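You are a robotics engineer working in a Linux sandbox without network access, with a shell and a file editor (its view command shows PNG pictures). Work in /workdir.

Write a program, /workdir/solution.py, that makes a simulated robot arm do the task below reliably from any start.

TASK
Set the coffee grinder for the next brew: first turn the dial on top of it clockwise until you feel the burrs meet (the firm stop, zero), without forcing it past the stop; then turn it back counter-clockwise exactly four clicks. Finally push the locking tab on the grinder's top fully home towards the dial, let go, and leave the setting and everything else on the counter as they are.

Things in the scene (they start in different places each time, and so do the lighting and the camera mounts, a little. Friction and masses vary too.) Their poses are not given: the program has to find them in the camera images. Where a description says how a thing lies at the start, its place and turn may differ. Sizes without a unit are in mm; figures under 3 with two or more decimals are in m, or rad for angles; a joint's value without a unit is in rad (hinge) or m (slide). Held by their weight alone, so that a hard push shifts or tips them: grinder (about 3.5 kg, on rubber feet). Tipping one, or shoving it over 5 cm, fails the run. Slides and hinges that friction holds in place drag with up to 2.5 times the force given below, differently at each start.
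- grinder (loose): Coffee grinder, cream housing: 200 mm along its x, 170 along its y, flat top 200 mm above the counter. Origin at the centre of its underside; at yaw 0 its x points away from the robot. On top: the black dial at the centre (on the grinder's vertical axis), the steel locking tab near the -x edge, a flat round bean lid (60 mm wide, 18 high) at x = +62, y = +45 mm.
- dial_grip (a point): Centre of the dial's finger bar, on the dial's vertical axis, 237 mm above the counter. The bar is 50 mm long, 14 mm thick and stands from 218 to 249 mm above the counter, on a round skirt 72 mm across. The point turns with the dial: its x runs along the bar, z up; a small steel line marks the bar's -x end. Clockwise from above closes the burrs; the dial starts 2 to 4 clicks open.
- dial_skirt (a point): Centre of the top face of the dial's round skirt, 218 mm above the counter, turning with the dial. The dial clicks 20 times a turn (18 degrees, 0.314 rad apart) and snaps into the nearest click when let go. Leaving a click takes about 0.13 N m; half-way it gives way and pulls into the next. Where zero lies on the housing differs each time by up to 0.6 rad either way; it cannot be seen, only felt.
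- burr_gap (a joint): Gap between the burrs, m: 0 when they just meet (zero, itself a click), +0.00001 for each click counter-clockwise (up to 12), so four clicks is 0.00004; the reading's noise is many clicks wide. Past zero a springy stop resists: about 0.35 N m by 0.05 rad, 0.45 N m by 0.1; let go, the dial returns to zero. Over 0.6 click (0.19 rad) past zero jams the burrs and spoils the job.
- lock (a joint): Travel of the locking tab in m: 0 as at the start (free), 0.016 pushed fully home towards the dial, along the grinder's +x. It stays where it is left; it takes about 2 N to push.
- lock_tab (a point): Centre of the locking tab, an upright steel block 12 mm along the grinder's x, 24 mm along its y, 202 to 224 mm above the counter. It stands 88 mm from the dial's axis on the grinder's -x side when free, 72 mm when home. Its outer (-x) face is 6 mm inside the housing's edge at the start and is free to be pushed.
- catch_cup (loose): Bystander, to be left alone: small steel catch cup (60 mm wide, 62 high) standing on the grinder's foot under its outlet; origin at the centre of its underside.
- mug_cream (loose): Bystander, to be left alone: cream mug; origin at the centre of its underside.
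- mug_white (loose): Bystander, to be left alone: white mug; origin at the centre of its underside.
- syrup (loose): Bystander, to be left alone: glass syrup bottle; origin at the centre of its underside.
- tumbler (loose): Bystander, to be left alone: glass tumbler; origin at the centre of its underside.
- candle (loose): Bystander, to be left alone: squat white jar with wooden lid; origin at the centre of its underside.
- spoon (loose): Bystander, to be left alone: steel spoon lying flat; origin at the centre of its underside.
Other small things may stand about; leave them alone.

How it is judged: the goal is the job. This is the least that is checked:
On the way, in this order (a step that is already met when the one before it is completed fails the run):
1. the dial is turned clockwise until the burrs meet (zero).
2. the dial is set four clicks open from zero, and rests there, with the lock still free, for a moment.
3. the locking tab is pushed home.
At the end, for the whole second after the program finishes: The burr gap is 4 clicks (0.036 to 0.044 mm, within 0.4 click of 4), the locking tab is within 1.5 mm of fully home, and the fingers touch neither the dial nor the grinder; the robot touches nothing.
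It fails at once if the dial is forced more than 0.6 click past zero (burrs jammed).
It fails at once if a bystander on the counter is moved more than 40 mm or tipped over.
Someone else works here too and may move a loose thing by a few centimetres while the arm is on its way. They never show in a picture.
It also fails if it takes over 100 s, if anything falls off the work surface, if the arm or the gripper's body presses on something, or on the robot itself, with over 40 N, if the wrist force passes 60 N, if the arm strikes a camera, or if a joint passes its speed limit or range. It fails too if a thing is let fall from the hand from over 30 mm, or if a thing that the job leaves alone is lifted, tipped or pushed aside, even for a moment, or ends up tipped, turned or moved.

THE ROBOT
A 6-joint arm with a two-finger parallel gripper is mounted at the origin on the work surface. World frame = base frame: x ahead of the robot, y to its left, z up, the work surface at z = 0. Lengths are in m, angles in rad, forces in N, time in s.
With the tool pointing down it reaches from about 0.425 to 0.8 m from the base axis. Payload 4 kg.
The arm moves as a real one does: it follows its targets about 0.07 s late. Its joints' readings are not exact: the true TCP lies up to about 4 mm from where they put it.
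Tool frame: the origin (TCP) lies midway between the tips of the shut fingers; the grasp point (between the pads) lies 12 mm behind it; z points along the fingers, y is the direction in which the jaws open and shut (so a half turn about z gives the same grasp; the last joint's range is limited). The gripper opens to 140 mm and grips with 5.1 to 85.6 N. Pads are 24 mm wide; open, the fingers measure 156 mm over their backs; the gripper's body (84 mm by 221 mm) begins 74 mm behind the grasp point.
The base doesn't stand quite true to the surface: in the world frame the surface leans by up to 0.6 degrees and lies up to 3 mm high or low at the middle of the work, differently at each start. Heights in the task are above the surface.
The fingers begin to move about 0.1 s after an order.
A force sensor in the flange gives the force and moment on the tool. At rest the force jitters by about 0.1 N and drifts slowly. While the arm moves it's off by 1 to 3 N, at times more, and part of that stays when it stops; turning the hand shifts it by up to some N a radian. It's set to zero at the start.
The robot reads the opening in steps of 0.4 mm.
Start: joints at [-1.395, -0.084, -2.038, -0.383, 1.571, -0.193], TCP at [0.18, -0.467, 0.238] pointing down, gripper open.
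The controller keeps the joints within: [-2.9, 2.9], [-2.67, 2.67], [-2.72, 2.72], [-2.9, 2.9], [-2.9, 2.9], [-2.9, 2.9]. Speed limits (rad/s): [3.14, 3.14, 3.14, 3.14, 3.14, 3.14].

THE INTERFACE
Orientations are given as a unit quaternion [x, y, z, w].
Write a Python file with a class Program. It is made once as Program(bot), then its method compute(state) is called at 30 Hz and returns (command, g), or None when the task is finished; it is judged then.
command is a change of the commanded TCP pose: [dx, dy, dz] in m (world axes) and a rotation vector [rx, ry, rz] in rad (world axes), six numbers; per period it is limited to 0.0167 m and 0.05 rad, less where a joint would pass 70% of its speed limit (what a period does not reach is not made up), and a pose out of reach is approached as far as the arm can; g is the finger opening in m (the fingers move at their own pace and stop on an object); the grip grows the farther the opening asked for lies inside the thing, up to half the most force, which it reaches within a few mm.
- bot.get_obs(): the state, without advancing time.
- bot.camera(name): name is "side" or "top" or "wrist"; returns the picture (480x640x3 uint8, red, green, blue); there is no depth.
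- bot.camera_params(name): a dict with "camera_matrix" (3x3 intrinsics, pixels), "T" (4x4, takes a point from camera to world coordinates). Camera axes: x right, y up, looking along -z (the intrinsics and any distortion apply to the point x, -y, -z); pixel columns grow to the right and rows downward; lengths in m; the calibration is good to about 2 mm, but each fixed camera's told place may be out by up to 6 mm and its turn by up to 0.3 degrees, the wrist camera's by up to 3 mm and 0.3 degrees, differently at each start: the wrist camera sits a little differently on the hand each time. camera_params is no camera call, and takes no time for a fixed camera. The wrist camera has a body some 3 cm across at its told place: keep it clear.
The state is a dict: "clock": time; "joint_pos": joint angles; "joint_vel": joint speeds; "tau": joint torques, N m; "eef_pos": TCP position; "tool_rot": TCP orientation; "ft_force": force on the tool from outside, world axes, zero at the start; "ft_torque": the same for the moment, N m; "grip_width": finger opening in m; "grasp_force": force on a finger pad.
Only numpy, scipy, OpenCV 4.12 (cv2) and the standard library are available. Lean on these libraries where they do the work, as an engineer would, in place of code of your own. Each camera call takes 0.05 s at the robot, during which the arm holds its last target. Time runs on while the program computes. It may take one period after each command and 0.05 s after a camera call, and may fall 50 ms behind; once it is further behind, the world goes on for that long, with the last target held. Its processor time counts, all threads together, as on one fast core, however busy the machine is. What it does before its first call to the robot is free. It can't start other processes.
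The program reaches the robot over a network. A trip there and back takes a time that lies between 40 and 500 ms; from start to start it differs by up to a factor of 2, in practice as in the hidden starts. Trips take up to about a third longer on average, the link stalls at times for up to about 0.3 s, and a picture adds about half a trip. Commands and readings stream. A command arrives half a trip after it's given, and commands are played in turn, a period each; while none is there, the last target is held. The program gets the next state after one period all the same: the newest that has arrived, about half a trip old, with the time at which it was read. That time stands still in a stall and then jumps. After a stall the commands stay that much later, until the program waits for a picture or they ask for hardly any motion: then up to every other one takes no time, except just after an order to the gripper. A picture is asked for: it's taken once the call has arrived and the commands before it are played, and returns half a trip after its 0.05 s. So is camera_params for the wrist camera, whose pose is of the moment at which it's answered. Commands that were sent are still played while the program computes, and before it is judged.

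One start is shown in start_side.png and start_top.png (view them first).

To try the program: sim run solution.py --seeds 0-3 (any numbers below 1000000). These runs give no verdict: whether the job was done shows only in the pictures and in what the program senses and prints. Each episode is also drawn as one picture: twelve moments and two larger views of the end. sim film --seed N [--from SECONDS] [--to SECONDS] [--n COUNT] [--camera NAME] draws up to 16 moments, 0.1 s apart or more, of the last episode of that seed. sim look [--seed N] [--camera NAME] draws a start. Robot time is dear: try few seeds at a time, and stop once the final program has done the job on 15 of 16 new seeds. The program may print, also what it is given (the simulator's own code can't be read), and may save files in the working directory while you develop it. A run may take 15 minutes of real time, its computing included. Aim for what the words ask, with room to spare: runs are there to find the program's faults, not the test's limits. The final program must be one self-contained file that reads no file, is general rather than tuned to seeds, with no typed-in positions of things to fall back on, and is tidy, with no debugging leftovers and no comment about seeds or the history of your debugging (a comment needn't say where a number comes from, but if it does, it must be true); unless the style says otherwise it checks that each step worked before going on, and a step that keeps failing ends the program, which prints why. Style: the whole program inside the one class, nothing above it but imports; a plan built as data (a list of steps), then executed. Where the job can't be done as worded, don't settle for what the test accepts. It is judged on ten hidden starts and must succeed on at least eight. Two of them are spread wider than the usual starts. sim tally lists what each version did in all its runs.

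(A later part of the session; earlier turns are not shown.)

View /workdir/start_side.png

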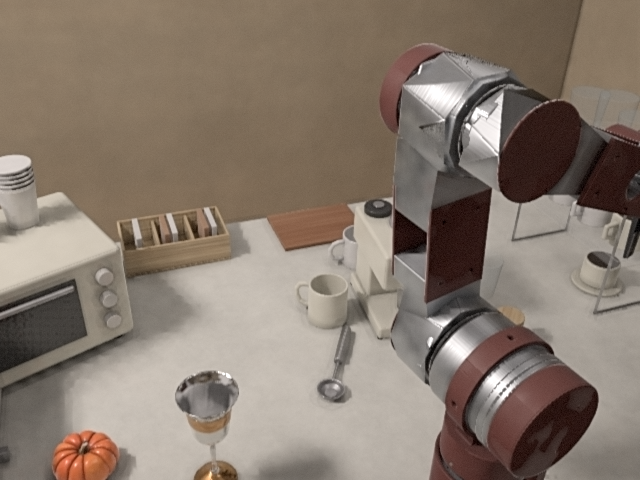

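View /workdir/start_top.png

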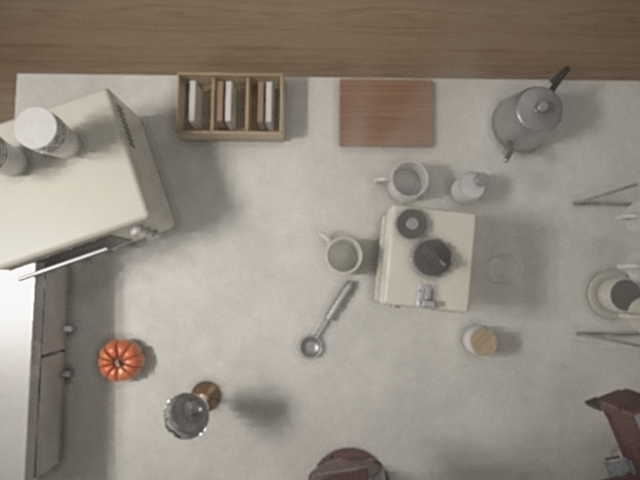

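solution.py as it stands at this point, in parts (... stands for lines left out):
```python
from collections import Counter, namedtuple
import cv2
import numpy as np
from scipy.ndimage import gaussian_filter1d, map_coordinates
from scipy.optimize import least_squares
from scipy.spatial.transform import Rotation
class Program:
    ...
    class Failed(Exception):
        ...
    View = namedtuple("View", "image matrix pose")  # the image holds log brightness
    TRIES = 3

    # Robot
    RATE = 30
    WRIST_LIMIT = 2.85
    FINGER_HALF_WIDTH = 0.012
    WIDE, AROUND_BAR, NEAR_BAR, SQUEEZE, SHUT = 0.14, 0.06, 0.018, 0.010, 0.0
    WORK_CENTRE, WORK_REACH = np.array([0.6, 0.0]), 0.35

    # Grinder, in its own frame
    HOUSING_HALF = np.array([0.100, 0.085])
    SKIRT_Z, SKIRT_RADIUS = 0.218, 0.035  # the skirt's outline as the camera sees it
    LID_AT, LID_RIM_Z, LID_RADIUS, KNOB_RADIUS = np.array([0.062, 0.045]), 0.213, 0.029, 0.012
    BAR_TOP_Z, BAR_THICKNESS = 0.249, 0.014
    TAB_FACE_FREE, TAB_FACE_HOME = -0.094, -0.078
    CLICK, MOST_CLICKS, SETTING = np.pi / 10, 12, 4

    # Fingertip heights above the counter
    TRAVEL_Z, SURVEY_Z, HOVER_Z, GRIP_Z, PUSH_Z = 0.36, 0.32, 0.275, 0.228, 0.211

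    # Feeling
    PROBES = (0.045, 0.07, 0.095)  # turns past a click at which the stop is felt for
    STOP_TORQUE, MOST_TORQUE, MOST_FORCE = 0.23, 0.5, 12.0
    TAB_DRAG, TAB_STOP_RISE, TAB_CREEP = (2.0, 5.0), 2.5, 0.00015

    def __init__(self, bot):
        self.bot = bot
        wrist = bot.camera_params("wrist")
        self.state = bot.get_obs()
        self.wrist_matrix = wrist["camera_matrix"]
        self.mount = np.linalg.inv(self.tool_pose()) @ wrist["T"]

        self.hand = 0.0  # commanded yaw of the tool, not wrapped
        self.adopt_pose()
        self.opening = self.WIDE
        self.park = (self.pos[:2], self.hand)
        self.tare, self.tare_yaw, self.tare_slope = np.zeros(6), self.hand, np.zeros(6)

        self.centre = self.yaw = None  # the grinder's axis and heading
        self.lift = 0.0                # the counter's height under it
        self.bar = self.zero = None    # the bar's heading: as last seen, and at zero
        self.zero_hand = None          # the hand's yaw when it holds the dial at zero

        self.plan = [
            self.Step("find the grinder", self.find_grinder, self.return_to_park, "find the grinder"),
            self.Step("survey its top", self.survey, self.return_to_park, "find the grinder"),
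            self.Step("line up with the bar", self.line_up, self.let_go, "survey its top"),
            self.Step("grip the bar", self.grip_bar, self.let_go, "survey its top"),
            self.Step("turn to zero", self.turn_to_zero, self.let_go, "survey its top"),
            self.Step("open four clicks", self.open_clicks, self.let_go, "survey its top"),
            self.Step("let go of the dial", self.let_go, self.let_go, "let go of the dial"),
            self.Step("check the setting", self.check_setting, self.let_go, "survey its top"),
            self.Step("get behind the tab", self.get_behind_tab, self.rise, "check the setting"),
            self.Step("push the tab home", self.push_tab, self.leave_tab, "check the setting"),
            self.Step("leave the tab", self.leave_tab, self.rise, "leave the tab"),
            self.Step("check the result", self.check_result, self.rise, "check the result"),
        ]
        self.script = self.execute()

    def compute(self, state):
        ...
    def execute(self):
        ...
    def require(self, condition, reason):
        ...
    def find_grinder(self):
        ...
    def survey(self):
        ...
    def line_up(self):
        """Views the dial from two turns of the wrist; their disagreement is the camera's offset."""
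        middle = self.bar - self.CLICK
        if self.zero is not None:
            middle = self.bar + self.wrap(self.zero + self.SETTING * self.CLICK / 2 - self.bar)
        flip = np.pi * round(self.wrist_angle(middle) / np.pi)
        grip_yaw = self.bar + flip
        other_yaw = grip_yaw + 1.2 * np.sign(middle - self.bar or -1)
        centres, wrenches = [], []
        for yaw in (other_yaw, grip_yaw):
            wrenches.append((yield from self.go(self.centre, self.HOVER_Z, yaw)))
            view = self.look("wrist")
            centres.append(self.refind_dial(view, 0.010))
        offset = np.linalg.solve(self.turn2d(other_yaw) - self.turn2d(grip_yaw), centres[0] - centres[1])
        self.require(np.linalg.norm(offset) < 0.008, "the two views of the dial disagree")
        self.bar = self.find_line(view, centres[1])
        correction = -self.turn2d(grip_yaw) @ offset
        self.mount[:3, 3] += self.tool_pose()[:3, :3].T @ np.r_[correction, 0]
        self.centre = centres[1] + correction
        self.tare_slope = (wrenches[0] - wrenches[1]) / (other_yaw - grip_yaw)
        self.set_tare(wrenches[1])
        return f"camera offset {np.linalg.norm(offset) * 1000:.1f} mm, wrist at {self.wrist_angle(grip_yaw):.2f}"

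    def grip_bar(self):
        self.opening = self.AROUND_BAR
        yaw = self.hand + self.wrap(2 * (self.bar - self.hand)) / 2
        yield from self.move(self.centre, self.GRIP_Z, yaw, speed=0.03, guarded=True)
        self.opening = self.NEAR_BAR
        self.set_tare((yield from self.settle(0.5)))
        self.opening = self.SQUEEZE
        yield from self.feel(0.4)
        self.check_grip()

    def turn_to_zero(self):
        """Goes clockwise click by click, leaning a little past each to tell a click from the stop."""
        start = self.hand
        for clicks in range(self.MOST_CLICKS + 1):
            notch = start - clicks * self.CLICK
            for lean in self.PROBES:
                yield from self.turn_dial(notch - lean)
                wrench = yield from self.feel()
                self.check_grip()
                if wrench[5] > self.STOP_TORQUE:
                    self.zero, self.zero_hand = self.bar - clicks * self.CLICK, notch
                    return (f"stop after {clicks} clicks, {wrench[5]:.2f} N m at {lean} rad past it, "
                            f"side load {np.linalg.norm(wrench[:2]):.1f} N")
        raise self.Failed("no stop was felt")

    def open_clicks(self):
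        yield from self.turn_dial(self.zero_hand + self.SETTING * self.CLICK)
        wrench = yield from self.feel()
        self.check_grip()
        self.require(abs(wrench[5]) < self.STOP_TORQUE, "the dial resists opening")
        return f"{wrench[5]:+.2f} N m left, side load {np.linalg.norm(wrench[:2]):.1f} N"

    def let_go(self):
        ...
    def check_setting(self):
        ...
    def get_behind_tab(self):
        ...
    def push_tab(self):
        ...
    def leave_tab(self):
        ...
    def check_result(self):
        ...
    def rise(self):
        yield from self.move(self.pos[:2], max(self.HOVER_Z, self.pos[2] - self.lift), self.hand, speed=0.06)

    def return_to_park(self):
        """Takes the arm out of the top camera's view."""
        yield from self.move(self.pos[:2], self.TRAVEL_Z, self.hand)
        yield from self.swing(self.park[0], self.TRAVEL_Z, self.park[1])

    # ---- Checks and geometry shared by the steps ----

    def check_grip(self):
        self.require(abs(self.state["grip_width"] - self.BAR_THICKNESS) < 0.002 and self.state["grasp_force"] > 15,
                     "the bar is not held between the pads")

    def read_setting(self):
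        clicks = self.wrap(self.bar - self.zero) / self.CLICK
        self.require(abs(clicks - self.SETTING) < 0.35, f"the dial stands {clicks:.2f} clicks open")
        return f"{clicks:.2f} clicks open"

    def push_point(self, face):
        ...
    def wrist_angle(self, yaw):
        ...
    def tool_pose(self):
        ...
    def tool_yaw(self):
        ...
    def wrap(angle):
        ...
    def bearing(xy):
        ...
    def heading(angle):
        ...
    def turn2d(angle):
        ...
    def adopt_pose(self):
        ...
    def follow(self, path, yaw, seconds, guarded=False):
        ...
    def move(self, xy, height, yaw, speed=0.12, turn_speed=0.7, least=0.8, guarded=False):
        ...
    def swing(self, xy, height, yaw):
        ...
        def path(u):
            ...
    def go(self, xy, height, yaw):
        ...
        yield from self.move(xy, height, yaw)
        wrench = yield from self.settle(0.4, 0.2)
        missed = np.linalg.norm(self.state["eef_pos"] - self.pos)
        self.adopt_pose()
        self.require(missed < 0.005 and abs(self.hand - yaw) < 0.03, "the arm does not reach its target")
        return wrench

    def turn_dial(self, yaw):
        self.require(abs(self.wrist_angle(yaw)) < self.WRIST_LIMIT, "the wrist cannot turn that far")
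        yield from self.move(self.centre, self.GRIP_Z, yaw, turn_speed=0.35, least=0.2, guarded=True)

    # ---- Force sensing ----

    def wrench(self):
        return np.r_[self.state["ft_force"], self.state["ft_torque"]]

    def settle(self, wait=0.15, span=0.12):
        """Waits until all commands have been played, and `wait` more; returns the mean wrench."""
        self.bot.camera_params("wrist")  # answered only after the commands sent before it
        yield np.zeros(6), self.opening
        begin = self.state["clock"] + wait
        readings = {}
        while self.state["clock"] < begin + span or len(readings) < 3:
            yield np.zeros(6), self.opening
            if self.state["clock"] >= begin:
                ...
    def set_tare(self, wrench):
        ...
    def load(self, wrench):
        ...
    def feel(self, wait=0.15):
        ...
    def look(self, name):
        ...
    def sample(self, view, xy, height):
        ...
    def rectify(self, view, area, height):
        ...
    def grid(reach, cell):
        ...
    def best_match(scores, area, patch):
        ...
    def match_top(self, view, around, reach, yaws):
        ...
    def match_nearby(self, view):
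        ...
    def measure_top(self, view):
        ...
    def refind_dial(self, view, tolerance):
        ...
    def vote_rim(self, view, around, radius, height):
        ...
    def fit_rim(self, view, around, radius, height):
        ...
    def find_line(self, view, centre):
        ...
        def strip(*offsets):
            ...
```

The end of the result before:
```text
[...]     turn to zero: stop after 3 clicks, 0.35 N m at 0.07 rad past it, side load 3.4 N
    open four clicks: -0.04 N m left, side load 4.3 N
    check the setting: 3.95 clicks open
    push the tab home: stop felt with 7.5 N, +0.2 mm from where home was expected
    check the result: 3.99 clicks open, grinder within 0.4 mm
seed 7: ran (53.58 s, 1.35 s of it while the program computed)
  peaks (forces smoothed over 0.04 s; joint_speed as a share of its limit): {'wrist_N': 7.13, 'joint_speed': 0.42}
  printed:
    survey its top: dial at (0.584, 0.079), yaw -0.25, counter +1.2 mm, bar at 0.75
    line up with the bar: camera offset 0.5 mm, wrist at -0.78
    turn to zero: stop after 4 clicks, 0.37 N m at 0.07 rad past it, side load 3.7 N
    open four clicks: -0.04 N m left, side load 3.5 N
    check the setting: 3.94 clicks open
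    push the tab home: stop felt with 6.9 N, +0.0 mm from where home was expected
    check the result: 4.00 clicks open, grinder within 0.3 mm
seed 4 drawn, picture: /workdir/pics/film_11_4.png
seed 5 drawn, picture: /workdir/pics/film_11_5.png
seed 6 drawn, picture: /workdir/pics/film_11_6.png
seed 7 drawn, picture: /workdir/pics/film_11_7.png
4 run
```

```bash
cd /workdir; ls dev; cat > t4.py <<'E'
import pickle,glob,cv2,numpy as np,time,sys
from scipy.spatial.transform import Rotation as Rot
fs=sorted(glob.glob('dev/d_*'))[:4] if len(sys.argv)<2 else sys.argv[1:]
H=380
im=np.full((H*len(fs),1900,3),255,'u1')
for k,f in enumerate(fs):
    log,shots=pickle.load(open(f,'rb')); o=H*k+H//2
    cv2.putText(im,f,(5,o-170),0,.6,(0,0,0))
    for v in range(-10,11,5): cv2.line(im,(0,o-v*14),(1900,o-v*14),(200,200,200))
    t=np.array([l[0]['clock'] for l in log]); X=((t-10)*42)
    for s in range(10,56,5): cv2.putText(im,str(s),((s-10)*42,o+180),0,.5,(0,0,0))
    F=np.array([l[0]['ft_force'] for l in log]); T=np.array([l[0]['ft_torque'][2] for l in log])
    i0=[i for i,l in enumerate(log) if l[3]==.01][0]; F=F-F[i0-4:i0].mean(0); T=T-T[i0-4:i0].mean()
    hand=np.array([l[2] for l in log]); y=np.array([np.arctan2(*Rot.from_quat(l[0]['tool_rot']).as_matrix()[1::-1,0]) for l in log])
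    for d,c in ((F[:,0],(0,0,255)),(F[:,1],(0,160,0)),(F[:,2],(255,0,0)),(T*25,(0,0,0)),((hand-hand[i0])*8,(200,0,200))):
        cv2.polylines(im,[np.c_[X,o-d*14].astype('i4')],False,c)
    print(f,(y-hand)[i0-3:i0+30:5].round(4), T[i0+20:i0+25].round(3), (log[i0][0]['eef_pos']-log[i0][1])*1e3)
cv2.imwrite('m.png',im)
E
python3 t4.py
```

View /workdir/m.png

View /workdir/pics/film_11_5.png

```text
d_0.508_0.109.pkl
d_0.516_-0.018.pkl
d_0.535_0.073.pkl
d_0.584_0.079.pkl
e1_0.531_-0.137.pkl
e1_0.575_0.085.pkl
old.py
p0.pkl
p1_0.487_0.162.pkl
p1_0.520_0.030.pkl
dev/d_0.508_0.109.pkl [-0.     -0.     -0.0002 -0.0003  0.0013  0.0445  0.0006] [-0.042 -0.039 -0.029  0.131  0.139] [ 0.0163393  -0.01715975  0.13706217]
dev/d_0.516_-0.018.pkl [-0.0002 -0.0001 -0.0003 -0.0003  0.0013  0.0401  0.0007] [-0.031 -0.03   0.008  0.12   0.124] [-0.01833211 -0.0723751   0.03014665]
dev/d_0.535_0.073.pkl [-0.     -0.     -0.     -0.0004  0.0012  0.0447  0.0005] [-0.049 -0.05  -0.045  0.128  0.132] [-0.00813224  0.04143599  0.02602961]
dev/d_0.584_0.079.pkl [ 0.      0.     -0.0001 -0.0002 -0.0002  0.0432  0.0007] [-0.032 -0.038 -0.033 -0.031  0.138] [ 0.00876462  0.0079819  -0.03980079]
```

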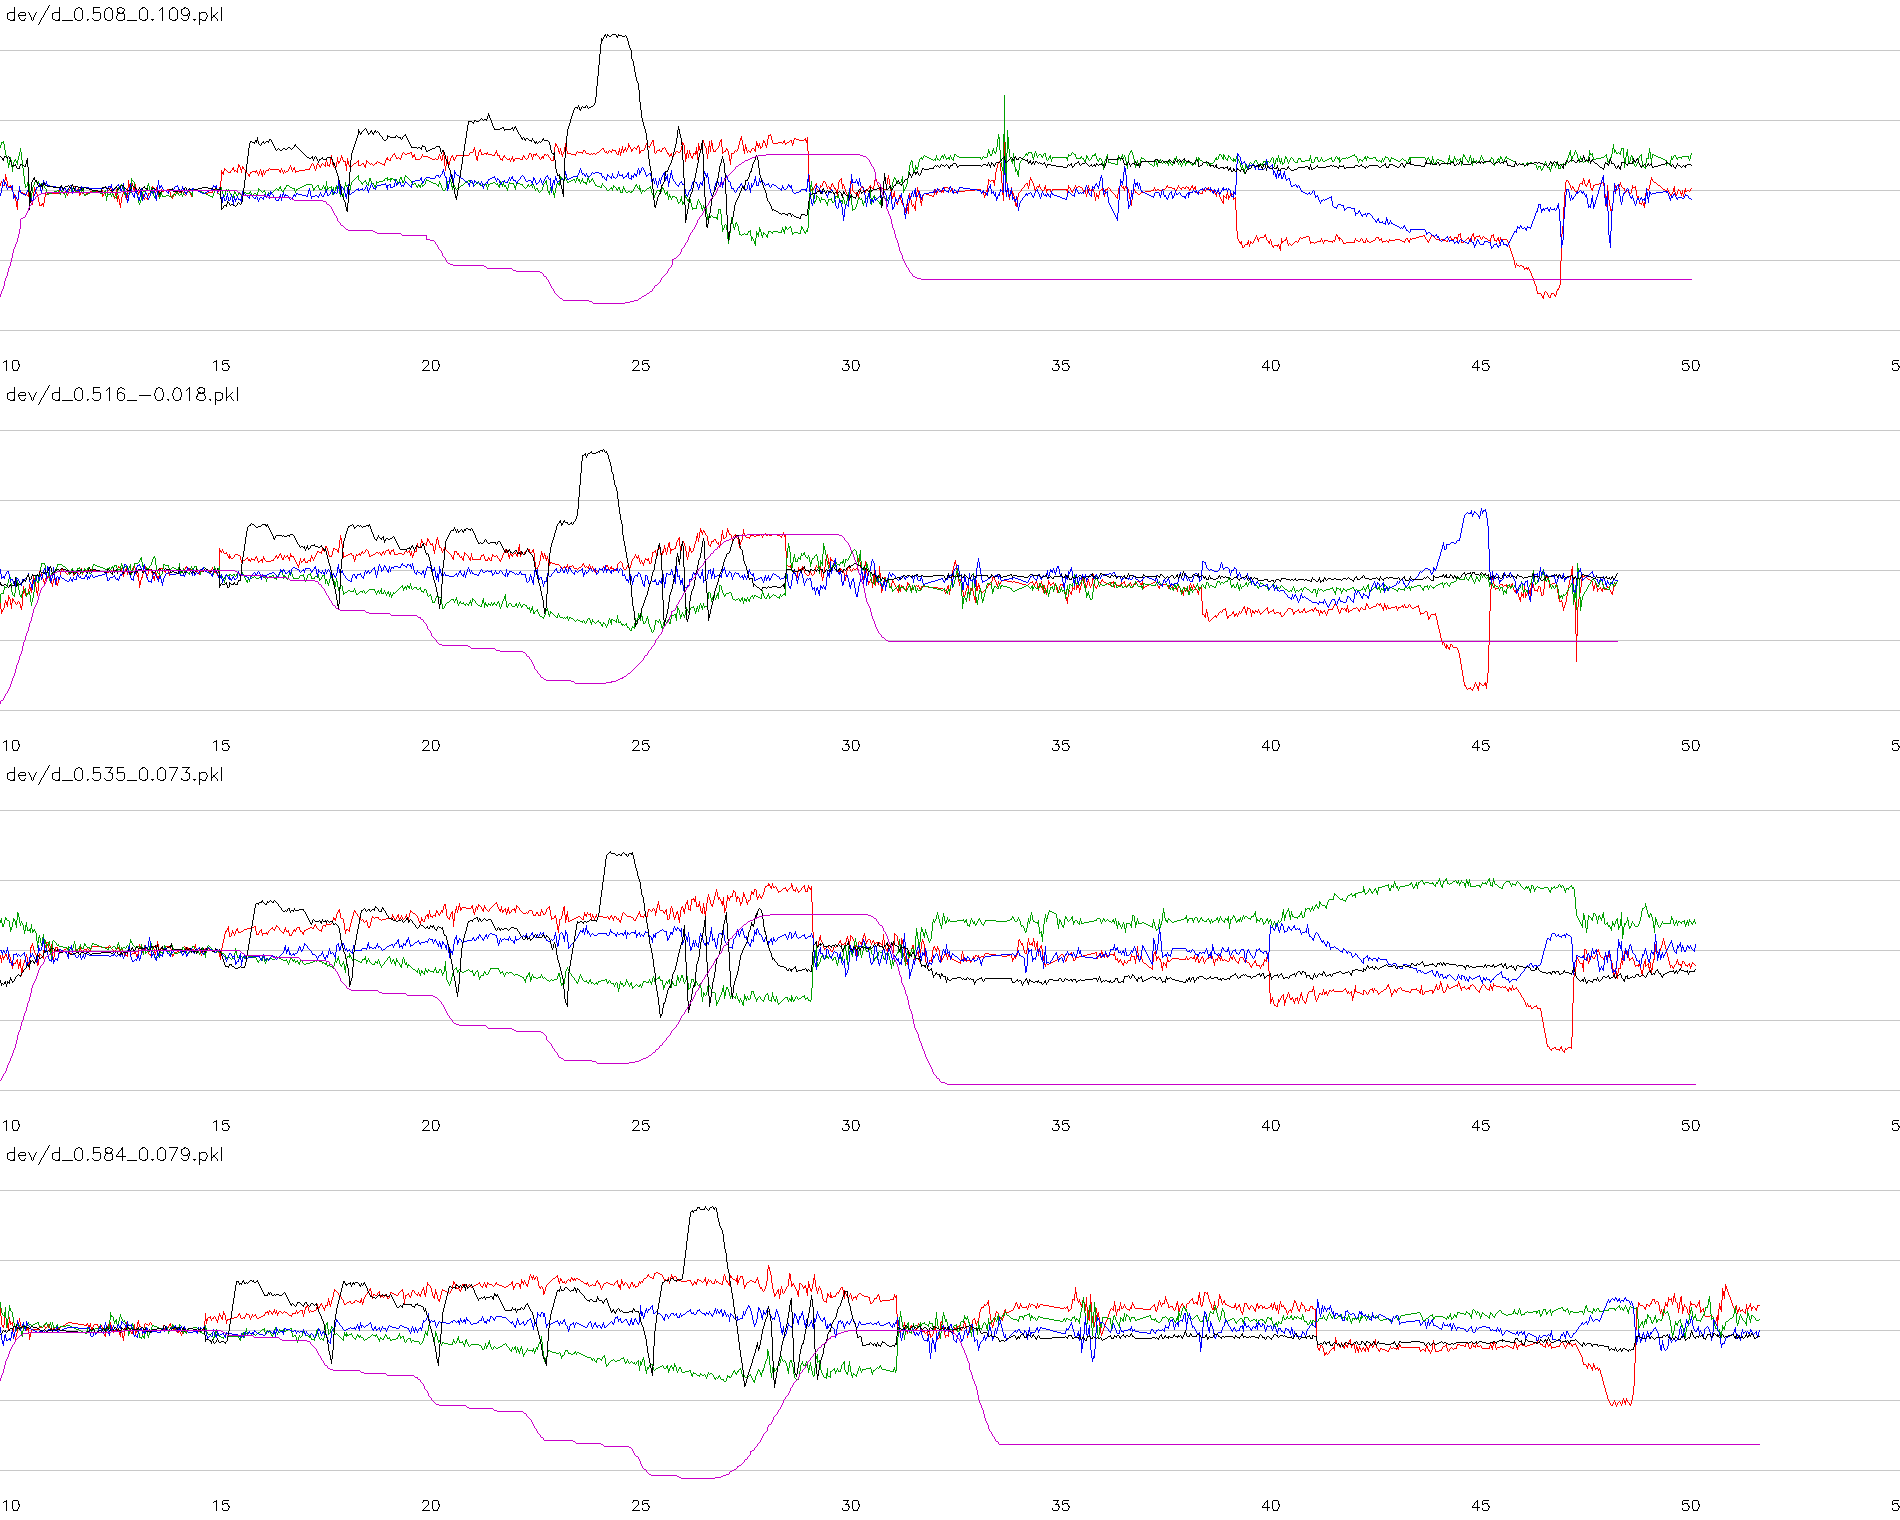

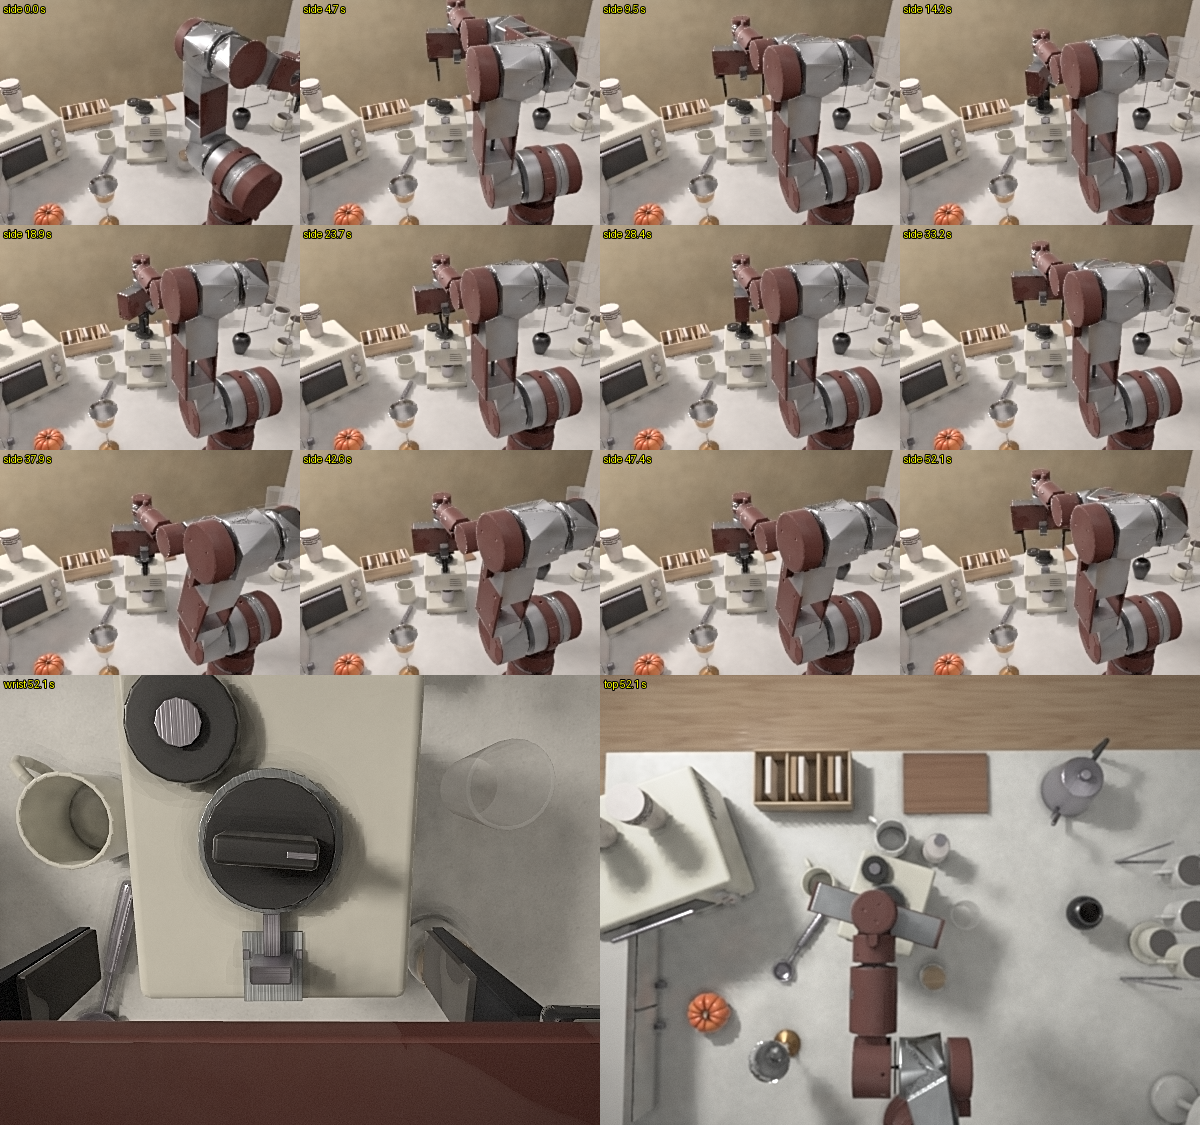

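```bash
cd /workdir; python3 - <<'E'
import pickle,numpy as np
np.set_printoptions(precision=3,suppress=True,linewidth=170)
log,shots=pickle.load(open('dev/d_0.535_0.073.pkl','rb'))
F=np.array([l[0]['ft_force'] for l in log]); t=np.array([l[0]['clock'] for l in log])
d=np.linalg.norm(F[1:]-F[:-1],axis=1)
for i in sorted(np.argsort(-d)[:10]): print(t[i],t[i+1],F[i],F[i+1],log[i][0]['eef_pos'],log[i][0]['joint_vel'])
E
python3 - <<'E'
s=open('solution.py').read()
s=s.replace("STOP_TORQUE, MOST_TORQUE, MOST_FORCE = 0.23, 0.5, 12.0","STOP_TORQUE, MOST_TORQUE, MOST_FORCE = 0.25, 0.5, 12.0\n    GIVE = 0.00002  # how far the gripping hand yields per newton of side load, at each reading")
s=s.replace("""        self.zero_hand = None          # the hand's yaw when it holds the dial at zero
""","""        self.zero_hand = None          # the hand's yaw when it holds the dial at zero
        self.pivot = None              # the axis about which the gripping hand turns
""")
s=s.replace("""        self.opening = self.SQUEEZE
        yield from self.feel(0.4)
        self.check_grip()
""","""        self.opening, self.pivot = self.SQUEEZE, self.centre
        yield from self.hold_dial(0.4)
""")
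s=s.replace("""                yield from self.turn_dial(notch - lean)
                wrench = yield from self.feel()
                self.check_grip()
""","""                wrench = yield from self.turn_dial(notch - lean)
""")
s=s.replace("""        yield from self.turn_dial(self.zero_hand + self.SETTING * self.CLICK)
        wrench = yield from self.feel()
        self.check_grip()
""","""        for clicks in range(1, self.SETTING + 1):
            wrench = yield from self.turn_dial(self.zero_hand + clicks * self.CLICK)
""")
s=s.replace("""        self.require(abs(wrench[5]) < self.STOP_TORQUE, "the dial resists opening")
""","""            self.require(abs(wrench[5]) < self.STOP_TORQUE, "the dial resists opening")
""")
s=s.replace('''    def check_grip(self):
        self.require(abs(self.state["grip_width"] - self.BAR_THICKNESS) < 0.002 and self.state["grasp_force"] > 15,
                     "the bar is not held between the pads")
''','''    def turn_dial(self, yaw):
        self.require(abs(self.wrist_angle(yaw)) < self.WRIST_LIMIT, "the wrist cannot turn that far")
        yield from self.move(self.pivot, self.GRIP_Z, yaw, turn_speed=0.45, least=0.2, guarded=True)
        return (yield from self.hold_dial())

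    def hold_dial(self, wait=0.15):
        """Checks the grip and returns its load; the next turn yields to any side force."""
        wrench = yield from self.feel(wait)
        self.require(abs(self.state["grip_width"] - self.BAR_THICKNESS) < 0.002 and self.state["grasp_force"] > 15,
                     "the bar is not held between the pads")
        self.pivot = self.pivot + self.GIVE * wrench[:2]
        return wrench
''')
a=s.rindex("    def turn_dial"); b=s.index("    # ---- Force sensing")
s=s[:a]+s[b:]
s=s.replace("Checks and geometry shared by the steps","Parts shared by the steps")
open('solution.py','w').write(s)
E
mkdir -p dev/a; mv dev/d_* dev/a; cat solution.py dbg.py > run_dbg.py; sim run run_dbg.py --seeds 5,8,9,10; python3 t4.py
```

View /workdir/m.png

```text
2.1167 2.15 [0.33  0.334 0.973] [-0.311 -0.329  5.494] [ 0.18  -0.466  0.322] [-0.    -0.105  0.455  0.344  0.    -0.001]
2.15 2.1833 [-0.311 -0.329  5.494] [ 0.876 -0.682  0.388] [ 0.18  -0.467  0.328] [ 0.005 -0.058  0.324  0.32  -0.003 -0.   ]
3.8167 3.85 [ 0.707 -1.174 -1.86 ] [ 8.075  7.274 -2.566] [ 0.415 -0.307  0.349] [ 0.899  0.081 -0.013 -0.086  0.051  0.267]
3.85 3.8833 [ 8.075  7.274 -2.566] [-0.424  2.217 -1.472] [ 0.424 -0.296  0.348] [ 0.553  0.014 -0.035 -0.005  0.152  0.082]
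3.8833 3.9167 [-0.424  2.217 -1.472] [ -8.421 -13.379   0.324] [ 0.427 -0.292  0.348] [ 0.25   0.053  0.025 -0.07  -0.291  0.22 ]
3.9167 3.95 [ -8.421 -13.379   0.324] [-4.991 -8.109  1.515] [ 0.43  -0.289  0.348] [ 0.615  0.114  0.027 -0.142 -0.206  0.323]
3.95 3.975 [-4.991 -8.109  1.515] [ 3.024  0.616 -1.285] [ 0.439 -0.277  0.347] [ 1.066  0.076 -0.048 -0.077  0.164  0.304]
4.0167 4.0417 [ 3.716  3.876 -0.922] [ 1.284 -3.242  2.381] [ 0.46  -0.244  0.344] [ 0.895  0.082  0.001 -0.095 -0.044  0.322]
29.325 29.3667 [ 3.903 -6.942  1.532] [-0.455 -3.927  1.073] [0.535 0.074 0.224] [ 0.    -0.001 -0.    -0.    -0.     0.   ]
40.2083 40.2417 [-1.351 -1.604 -0.515] [-4.394 -1.29   2.111] [0.434 0.106 0.207] [-0.011  0.047  0.034 -0.011 -0.002 -0.011]
seed 5: ran (52.52 s, 2.22 s of it while the program computed)
  peaks (forces smoothed over 0.04 s; joint_speed as a share of its limit): {'wrist_N': 11.59, 'joint_speed': 0.42}
  printed:
    survey its top: dial at (0.538, 0.070), yaw -0.31, counter -3.8 mm, bar at 0.88
    line up with the bar: camera offset 3.2 mm, wrist at -0.93
    turn to zero: stop after 3 clicks, 0.34 N m at 0.07 rad past it, side load 2.1 N
    open four clicks: -0.08 N m left, side load 2.0 N
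    check the setting: 3.89 clicks open
    push the tab home: stop felt with 6.3 N, +0.1 mm from where home was expected
    check the result: 3.94 clicks open, grinder within 0.3 mm
seed 8: ran (52.64 s, 1.52 s of it while the program computed)
  peaks (forces smoothed over 0.04 s; joint_speed as a share of its limit): {'wrist_N': 7.57, 'joint_speed': 0.41}
  printed:
    survey its top: dial at (0.528, 0.094), yaw 0.42, counter -0.6 mm, bar at 1.79
    line up with the bar: camera offset 0.4 mm, wrist at -1.80
    turn to zero: stop after 3 clicks, 0.43 N m at 0.07 rad past it, side load 1.8 N
    open four clicks: -0.03 N m left, side load 1.8 N
    check the setting: 3.95 clicks open
    push the tab home: stop felt with 7.2 N, +0.2 mm from where home was expected
    check the result: 3.99 clicks open, grinder within 0.4 mm
seed 9: ran (52.58 s, 1.97 s of it while the program computed)
  peaks (forces smoothed over 0.04 s; joint_speed as a share of its limit): {'wrist_N': 7.81, 'joint_speed': 0.41}
  printed:
    survey its top: dial at (0.542, -0.014), yaw -0.07, counter -2.2 mm, bar at 0.54
    line up with the bar: camera offset 2.3 mm, wrist at -0.74
    turn to zero: stop after 3 clicks, 0.42 N m at 0.07 rad past it, side load 2.4 N
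    open four clicks: -0.01 N m left, side load 1.1 N
    check the setting: 4.02 clicks open
    push the tab home: stop felt with 7.7 N, +0.3 mm from where home was expected
    check the result: 3.99 clicks open, grinder within 0.4 mm
seed 10: ran (53.91 s, 1.58 s of it while the program computed)
  peaks (forces smoothed over 0.04 s; joint_speed as a share of its limit): {'wrist_N': 6.43, 'joint_speed': 0.41}
  printed:
    survey its top: dial at (0.539, -0.031), yaw 0.12, counter -0.9 mm, bar at 1.54
    line up with the bar: camera offset 1.2 mm, wrist at -1.78
    turn to zero: stop after 4 clicks, 0.34 N m at 0.07 rad past it, side load 1.5 N
    open four clicks: -0.08 N m left, side load 2.2 N
    check the setting: 3.95 clicks open
    push the tab home: stop felt with 6.3 N, +0.1 mm from where home was expected
    check the result: 3.95 clicks open, grinder within 0.4 mm
seed 5 drawn, picture: /workdir/pics/film_15_5.png
seed 8 drawn, picture: /workdir/pics/film_15_8.png
seed 9 drawn, picture: /workdir/pics/film_15_9.png
seed 10 drawn, picture: /workdir/pics/film_15_10.png
4 run
dev/d_0.527_0.094.pkl [-0.      0.     -0.     -0.      0.0016  0.0421  0.0006] [-0.014 -0.009  0.026  0.119  0.126] [ 0.03073876 -0.01099699  0.02292519]
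dev/d_0.535_0.073.pkl [-0.     -0.     -0.     -0.0004  0.0012  0.0447  0.0006] [-0.049 -0.05  -0.045  0.128  0.132] [-0.00813224  0.04143599  0.02602961]
dev/d_0.540_-0.032.pkl [-0.      0.     -0.0002 -0.0001  0.0014  0.0431  0.0007] [-0.057 -0.044 -0.031  0.127  0.127] [0.03465991 0.03996587 0.10475071]
dev/d_0.541_-0.012.pkl [0.0001 0.0001 0.0001 0.     0.0001 0.0434 0.0008] [0.005 0.001 0.001 0.004 0.116] [-0.01051192  0.04612801  0.02757013]
```

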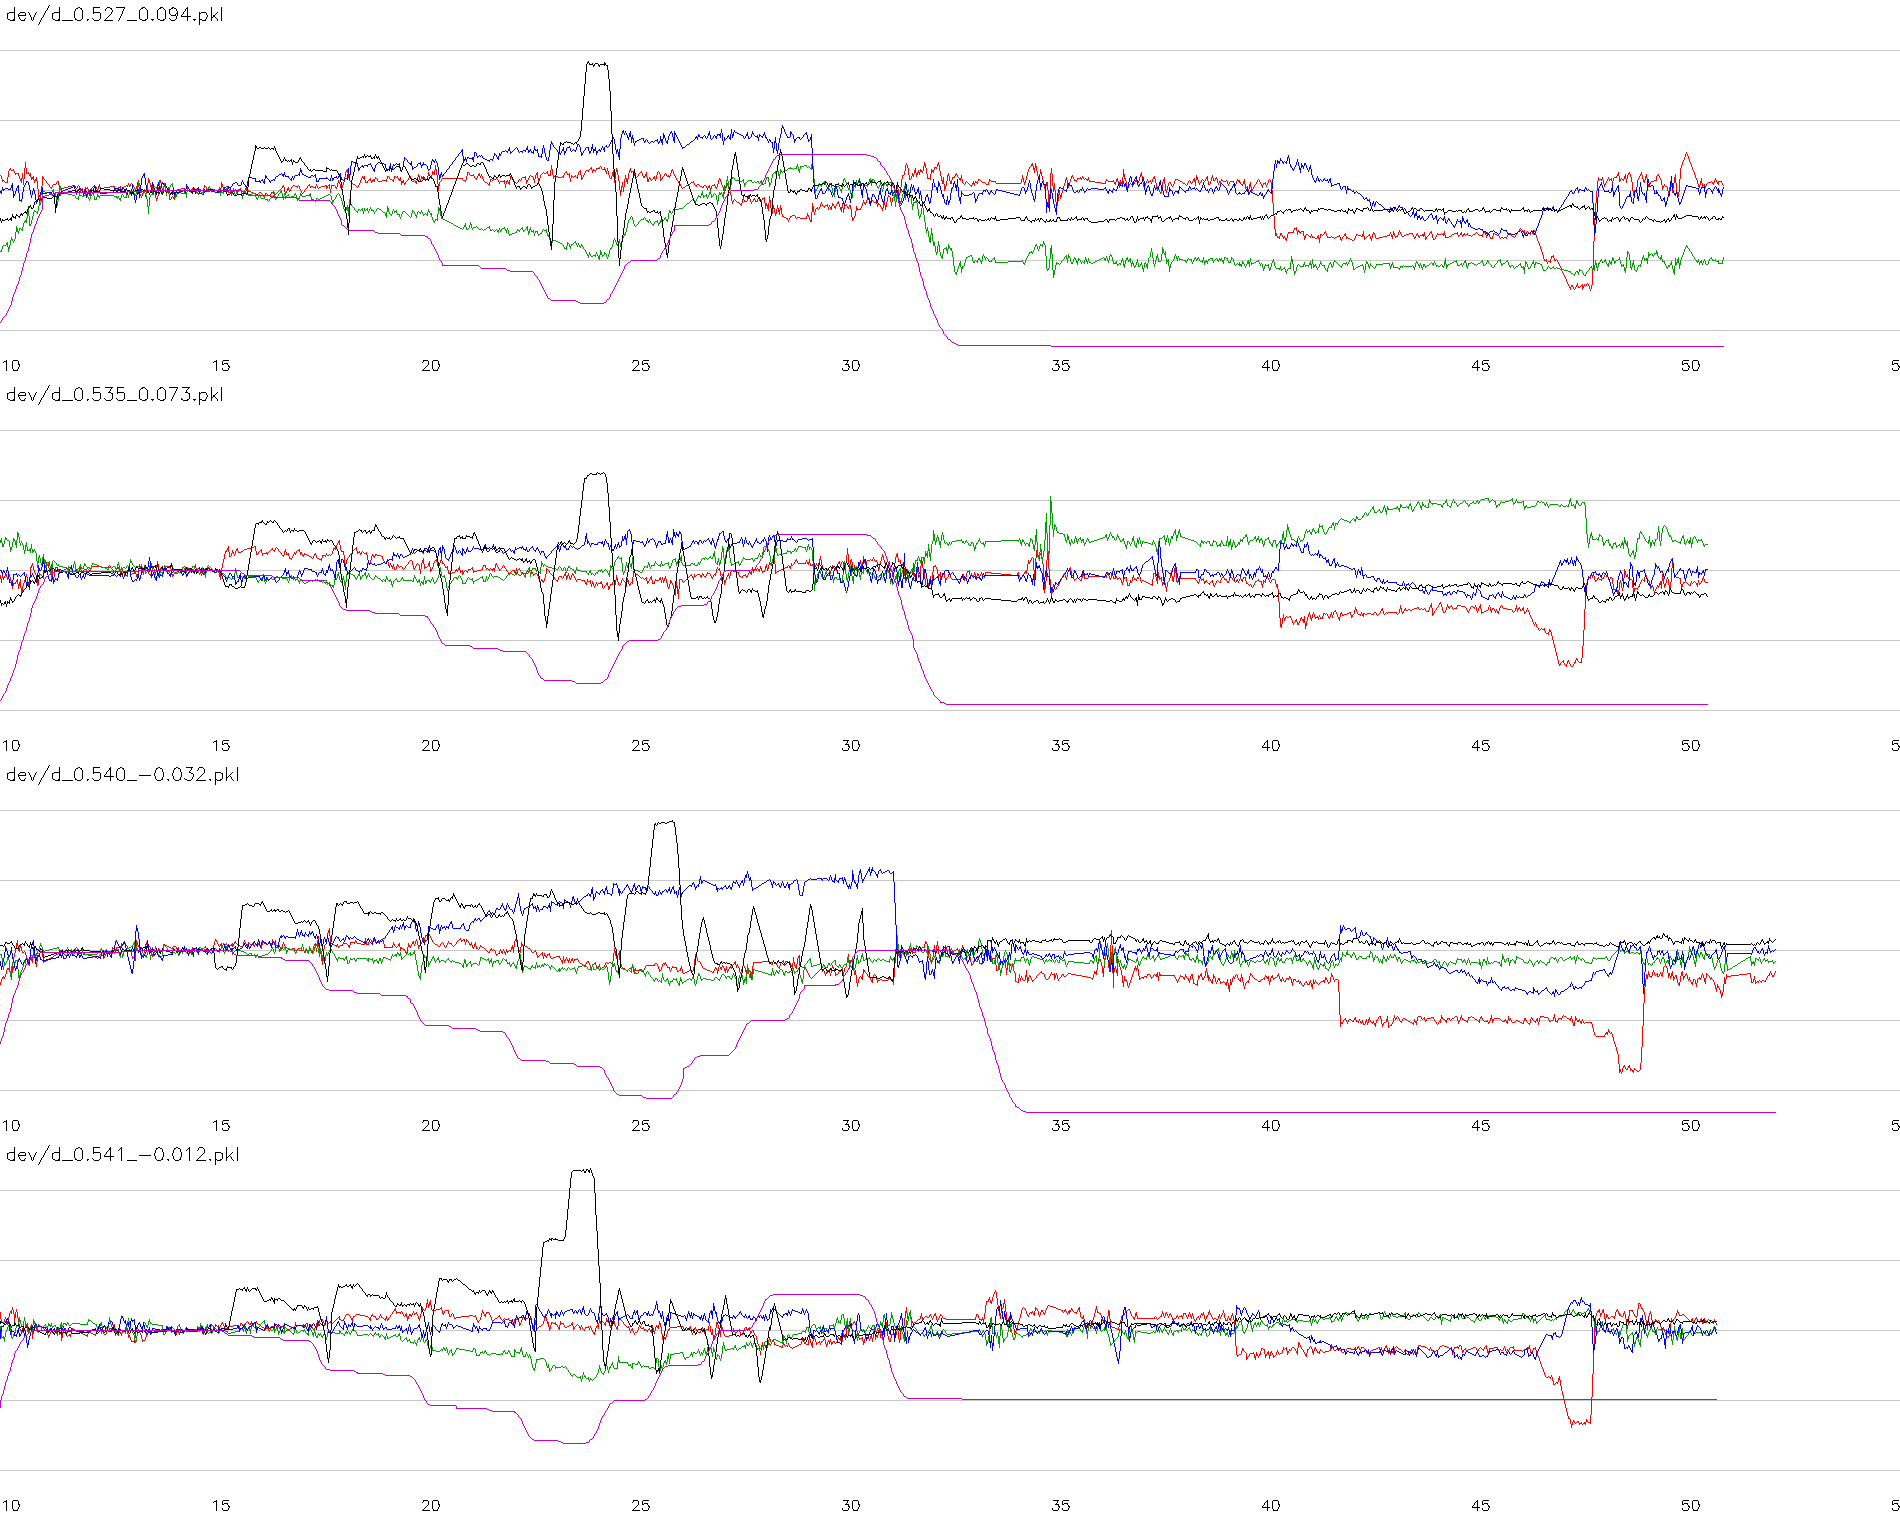

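```bash
cd /workdir; python3 - <<'E'
s=open('solution.py').read()
def rep(a,b):
    global s
    assert s.count(a)==1,a
    s=s.replace(a,b)
rep("(0.045, 0.07, 0.095)","(0.055, 0.07, 0.095)")
rep("0.14, 0.06, 0.018","0.14, 0.09, 0.018")
rep("per newton of side load, at each reading","per newton on it, at each reading")
rep("# the axis about which the gripping hand turns","# where the gripping hand turns: x, y and height")
rep("grip_yaw + 1.2 * np.sign(middle - self.bar or -1)","grip_yaw + (1.2 if middle > self.bar else -1.2)")
rep("""        self.opening = self.NEAR_BAR
        self.set_tare((yield from self.settle(0.5)))
        self.opening, self.pivot = self.SQUEEZE, self.centre
""","""        yield from self.feel()
        self.refind_dial(self.look("wrist"), 0.003)
        self.opening = self.NEAR_BAR
        self.tare = self.tare + (yield from self.feel(0.7))
        self.opening, self.pivot = self.SQUEEZE, np.r_[self.centre, self.GRIP_Z]
""")
rep("self.move(self.pivot, self.GRIP_Z, yaw,","self.move(self.pivot[:2], self.pivot[2], yaw,")
rep("self.GIVE * wrench[:2]","self.GIVE * wrench[:3]")
rep("yields to any side force","yields to the force")
open('solution.py','w').write(s)
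import pickle,glob,numpy as np
for f in glob.glob('dev/a/d_*')+glob.glob('dev/d_*'):
    log,sh=pickle.load(open(f,'rb')); print(f,sh[1][2].round(3),round(sh[1][3],2),round(sh[-1][3],2),sh[0][1][1][0,0].round(1),sh[0][1][2][:3,3].round(3),sh[1][1][1][0,0].round(1))
E
cat > inj.py <<'E'

Base2=Program
class Program(Base2):
    n=0; once=set()
    def match_top(s,v,a,r,y):
        c,yaw=Base2.match_top(s,v,a,r,y)
        if r>.3 and 'top' not in s.once: s.once.add('top'); c=c+[-.04,.03]; yaw+=.25
        return c,yaw
    def line_up(s):
        if 'flip' not in s.once:
            s.once.add('flip'); w=s.wrist_angle
            s.wrist_angle=lambda y: (s.__dict__.pop('wrist_angle'),-np.pi)[1]
        return (yield from Base2.line_up(s))
    def open_clicks(s):
        if 'open' not in s.once:
            s.once.add('open'); s.zero_hand-=0; s.SETTING=3
            r=yield from Base2.open_clicks(s); s.SETTING=4; return r
        return (yield from Base2.open_clicks(s))
    def push_tab(s):
        if 'push' not in s.once:
            s.once.add('push')
            yield from s.move(s.push_point(-.086),s.PUSH_Z,s.yaw,speed=.008)
            raise s.Failed('injected')
        return (yield from Base2.push_tab(s))
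E
mv dev/d_* dev/a; cat solution.py dbg.py inj.py > run_inj.py; sim run run_inj.py --seeds 8
```

```bash
cd /workdir; cat > t5.py <<'E'
import subprocess,pickle,cv2,numpy as np,re
from solution import Program
P=Program.__new__(Program); P.lift=0
p=pickle.load(open('dev/p0.pkl','rb'))['top'][0]
crops=[]
orig=Program.best_match; sc=[]
P.best_match=lambda *a:(sc.append(orig(*a)),sc[-1])[1]
for seed in range(200,232):
    f=re.search(r'/\S+png',subprocess.run(f'sim look --seed {seed} --camera top',shell=True,capture_output=True,text=True).stdout).group(0)
    im=cv2.imread(f); v=P.View(np.log(cv2.cvtColor(im,cv2.COLOR_BGR2GRAY).astype('f4')+10),p['camera_matrix'],p['T'])
    sc.clear(); c,y=P.match_top(v,P.WORK_CENTRE,P.WORK_REACH,np.arange(-1.6,1.61,.08))
    other=max([s for s,q in sc if np.linalg.norm(q-c)>.05],default=0)
    print(seed,c.round(3),round(y,2),round(max(s for s,q in sc),2),round(other,2))
    g=P.rectify(v,c+P.grid(.16,.0016)@P.turn2d(y).T,.218); crops.append((np.exp(g)-10).clip(0,255).astype('u1'))
cv2.imwrite('m0.png',np.vstack([np.hstack(crops[i:i+8]) for i in range(0,32,8)]))
E
python3 t5.py
```

View /workdir/m0.png

```text
dev/a/d_0.516_-0.018.pkl [ 0.512 -0.02 ] 0.32 0.3 558.9 [0.456 0.044 1.32 ] 495.5
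dev/a/d_0.584_0.079.pkl [0.584 0.076] -0.24 -0.25 558.9 [0.438 0.034 1.298] 495.5
dev/a/d_0.508_0.109.pkl [0.508 0.104] 0.32 0.26 558.9 [0.493 0.038 1.309] 495.5
dev/a/d_0.535_0.073.pkl [0.532 0.072] -0.32 -0.31 558.9 [0.457 0.055 1.303] 495.5
dev/d_0.527_0.094.pkl [0.532 0.088] 0.48 0.42 558.9 [0.484 0.064 1.309] 495.5
dev/d_0.540_-0.032.pkl [ 0.54  -0.036] 0.16 0.11 558.9 [0.493 0.04  1.325] 495.5
dev/d_0.541_-0.012.pkl [ 0.548 -0.012] -0.08 -0.07 558.9 [0.466 0.058 1.317] 495.5
dev/d_0.535_0.073.pkl [0.532 0.072] -0.32 -0.31 558.9 [0.457 0.055 1.303] 495.5
seed 8: ran (100.08 s, 2.8 s of it while the program computed)
  peaks (forces smoothed over 0.04 s; joint_speed as a share of its limit): {'wrist_N': 7.46, 'joint_speed': 0.42}
  printed:
    survey its top: dial at (0.528, 0.094), yaw 0.42, counter -0.5 mm, bar at 1.79
    line up with the bar: camera offset 0.4 mm, wrist at 1.35
    turn to zero: stop after 3 clicks, 0.43 N m at 0.095 rad past it, side load 3.2 N
    open four clicks: -0.12 N m left, side load 2.0 N
    check the setting: FAILED, the dial stands 2.90 clicks open
    survey its top: dial at (0.528, 0.094), yaw 0.42, counter -0.7 mm, bar at 1.79
    line up with the bar: camera offset 0.0 mm, wrist at -1.80
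    turn to zero: stop after 3 clicks, 0.28 N m at 0.055 rad past it, side load 1.1 N
    open four clicks: -0.01 N m left, side load 1.4 N
    check the setting: 3.99 clicks open
    push the tab home: FAILED, injected
    check the setting: 3.97 clicks open
    push the tab home: stop felt with 7.6 N, +0.3 mm from where home was expected
    check the result: 3.99 clicks open, grinder within 0.3 mm
seed 8 drawn, picture: /workdir/pics/film_16_8.png
1 run
```

```text
200 [0.528 0.   ] 0.0 0.86 0.64
201 [0.52 0.14] -0.08 0.86 0.71
202 [ 0.552 -0.008] 0.16 0.84 0.68
203 [ 0.568 -0.064] -0.16 0.83 0.58
204 [ 0.508 -0.124] 0.16 0.86 0.64
205 [0.508 0.052] -0.4 0.81 0.62
206 [0.52  0.044] 0.24 0.84 0.6
207 [0.552 0.04 ] -0.16 0.84 0.72
208 [ 0.58  -0.024] -0.16 0.84 0.72
209 [0.532 0.072] 0.48 0.83 0.64
210 [0.536 0.108] -0.32 0.86 0.7
211 [0.58 0.02] 0.32 0.82 0.62
212 [ 0.568 -0.048] -0.4 0.8 0.57
213 [0.584 0.04 ] -0.08 0.84 0.6
214 [ 0.54  -0.068] 0.32 0.83 0.57
215 [0.524 0.004] -0.08 0.85 0.62
216 [ 0.56 -0.02] -0.56 0.83 0.62
217 [ 0.528 -0.08 ] -0.4 0.84 0.62
218 [0.608 0.088] -0.16 0.83 0.71
219 [0.568 0.012] -0.08 0.83 0.66
220 [0.516 0.068] -0.16 0.83 0.58
221 [ 0.544 -0.048] -0.4 0.85 0.61
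222 [0.56  0.016] 0.32 0.83 0.59
223 [ 0.532 -0.12 ] 0.16 0.86 0.57
224 [0.548 0.1  ] 0.16 0.85 0.62
225 [0.516 0.048] 0.16 0.87 0.62
226 [ 0.572 -0.032] 0.0 0.81 0.59
227 [0.536 0.016] -0.24 0.85 0.7
228 [0.528 0.056] 0.16 0.82 0.6
229 [ 0.508 -0.164] -0.24 0.84 0.57
230 [ 0.508 -0.08 ] 0.0 0.83 0.65
231 [0.58  0.044] -0.08 0.83 0.68
```

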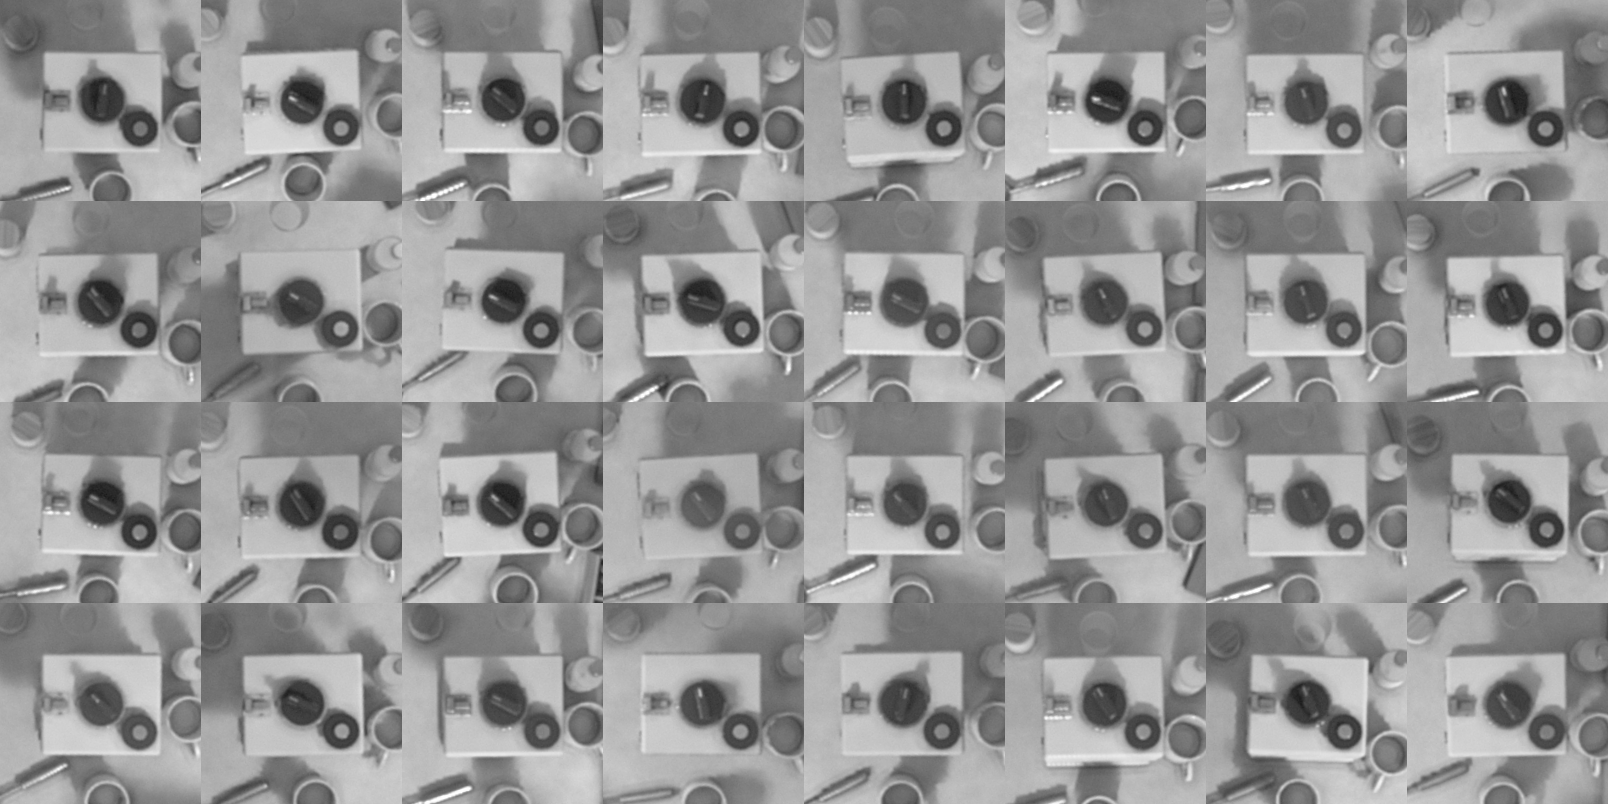

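```bash
cd /workdir; python3 - <<'E'
s=open('solution.py').read()
def rep(a,b):
    global s
    assert s.count(a)==1,a
    s=s.replace(a,b)
rep("(0.055, 0.07, 0.095)","(0.055, 0.075, 0.10)")
rep("    STOP_TORQUE, MOST","    CLICK_STIFFNESS, SEATED_TORQUE = 4.0, 0.025  # N m per rad near a click's centre; N m\n    STOP_TORQUE, MOST")
rep("""            self.Step("turn to zero",""","""            self.Step("seat in the click", self.seat_in_click, self.let_go, "survey its top"),
            self.Step("turn to zero",""")
rep("""    def turn_to_zero(self):""",'''    def seat_in_click(self):
        """Turns with the dial's pull until it vanishes, which fixes where the clicks lie."""
        start = self.hand
        wrench = yield from self.hold_dial(0)
        for _ in range(5):
            if abs(wrench[5]) < self.SEATED_TORQUE:
                self.bar += self.hand - start
                return f"turned by {self.hand - start:+.3f} rad"
            wrench = yield from self.turn_dial(self.hand + np.clip(wrench[5] / self.CLICK_STIFFNESS, -0.03, 0.03))
        raise self.Failed("the dial keeps pulling on the fingers")

    def turn_to_zero(self):''')
open('solution.py','w').write(s)
E
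cat > inj2.py <<'E'

Base2=Program
class Program(Base2):
    def line_up(s):
        s.wrist_angle=lambda y: (s.__dict__.pop('wrist_angle'),-np.pi)[1]
        r=yield from Base2.line_up(s)
        if s.yaw<.3: s.bar+=.06
        return r
E
cat solution.py dbg.py inj2.py > run_inj.py; sim run run_inj.py --seeds 8,10
```

```text
seed 8: ran (56.82 s, 1.52 s of it while the program computed)
  peaks (forces smoothed over 0.04 s; joint_speed as a share of its limit): {'wrist_N': 7.08, 'joint_speed': 0.42}
  printed:
    survey its top: dial at (0.528, 0.094), yaw 0.42, counter -0.6 mm, bar at 1.79
    line up with the bar: camera offset 0.4 mm, wrist at 1.34
    seat in the click: turned by -0.013 rad
    turn to zero: stop after 3 clicks, 0.31 N m at 0.055 rad past it, side load 1.4 N
    open four clicks: -0.01 N m left, side load 1.3 N
    check the setting: 3.97 clicks open
    push the tab home: stop felt with 6.9 N, +0.3 mm from where home was expected
    check the result: 3.98 clicks open, grinder within 0.3 mm
seed 10: ran (61.19 s, 1.64 s of it while the program computed)
  peaks (forces smoothed over 0.04 s; joint_speed as a share of its limit): {'wrist_N': 7.81, 'joint_speed': 0.42}
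  printed:
    survey its top: dial at (0.539, -0.031), yaw 0.12, counter -0.9 mm, bar at 1.54
    line up with the bar: camera offset 1.3 mm, wrist at 1.36
    seat in the click: turned by -0.073 rad
    turn to zero: stop after 4 clicks, 0.42 N m at 0.075 rad past it, side load 1.8 N
    open four clicks: -0.05 N m left, side load 3.8 N
    check the setting: 3.98 clicks open
    push the tab home: stop felt with 7.6 N, +0.1 mm from where home was expected
    check the result: 3.98 clicks open, grinder within 0.3 mm
seed 8 drawn, picture: /workdir/pics/film_18_8.png
seed 10 drawn, picture: /workdir/pics/film_18_10.png
2 run
```

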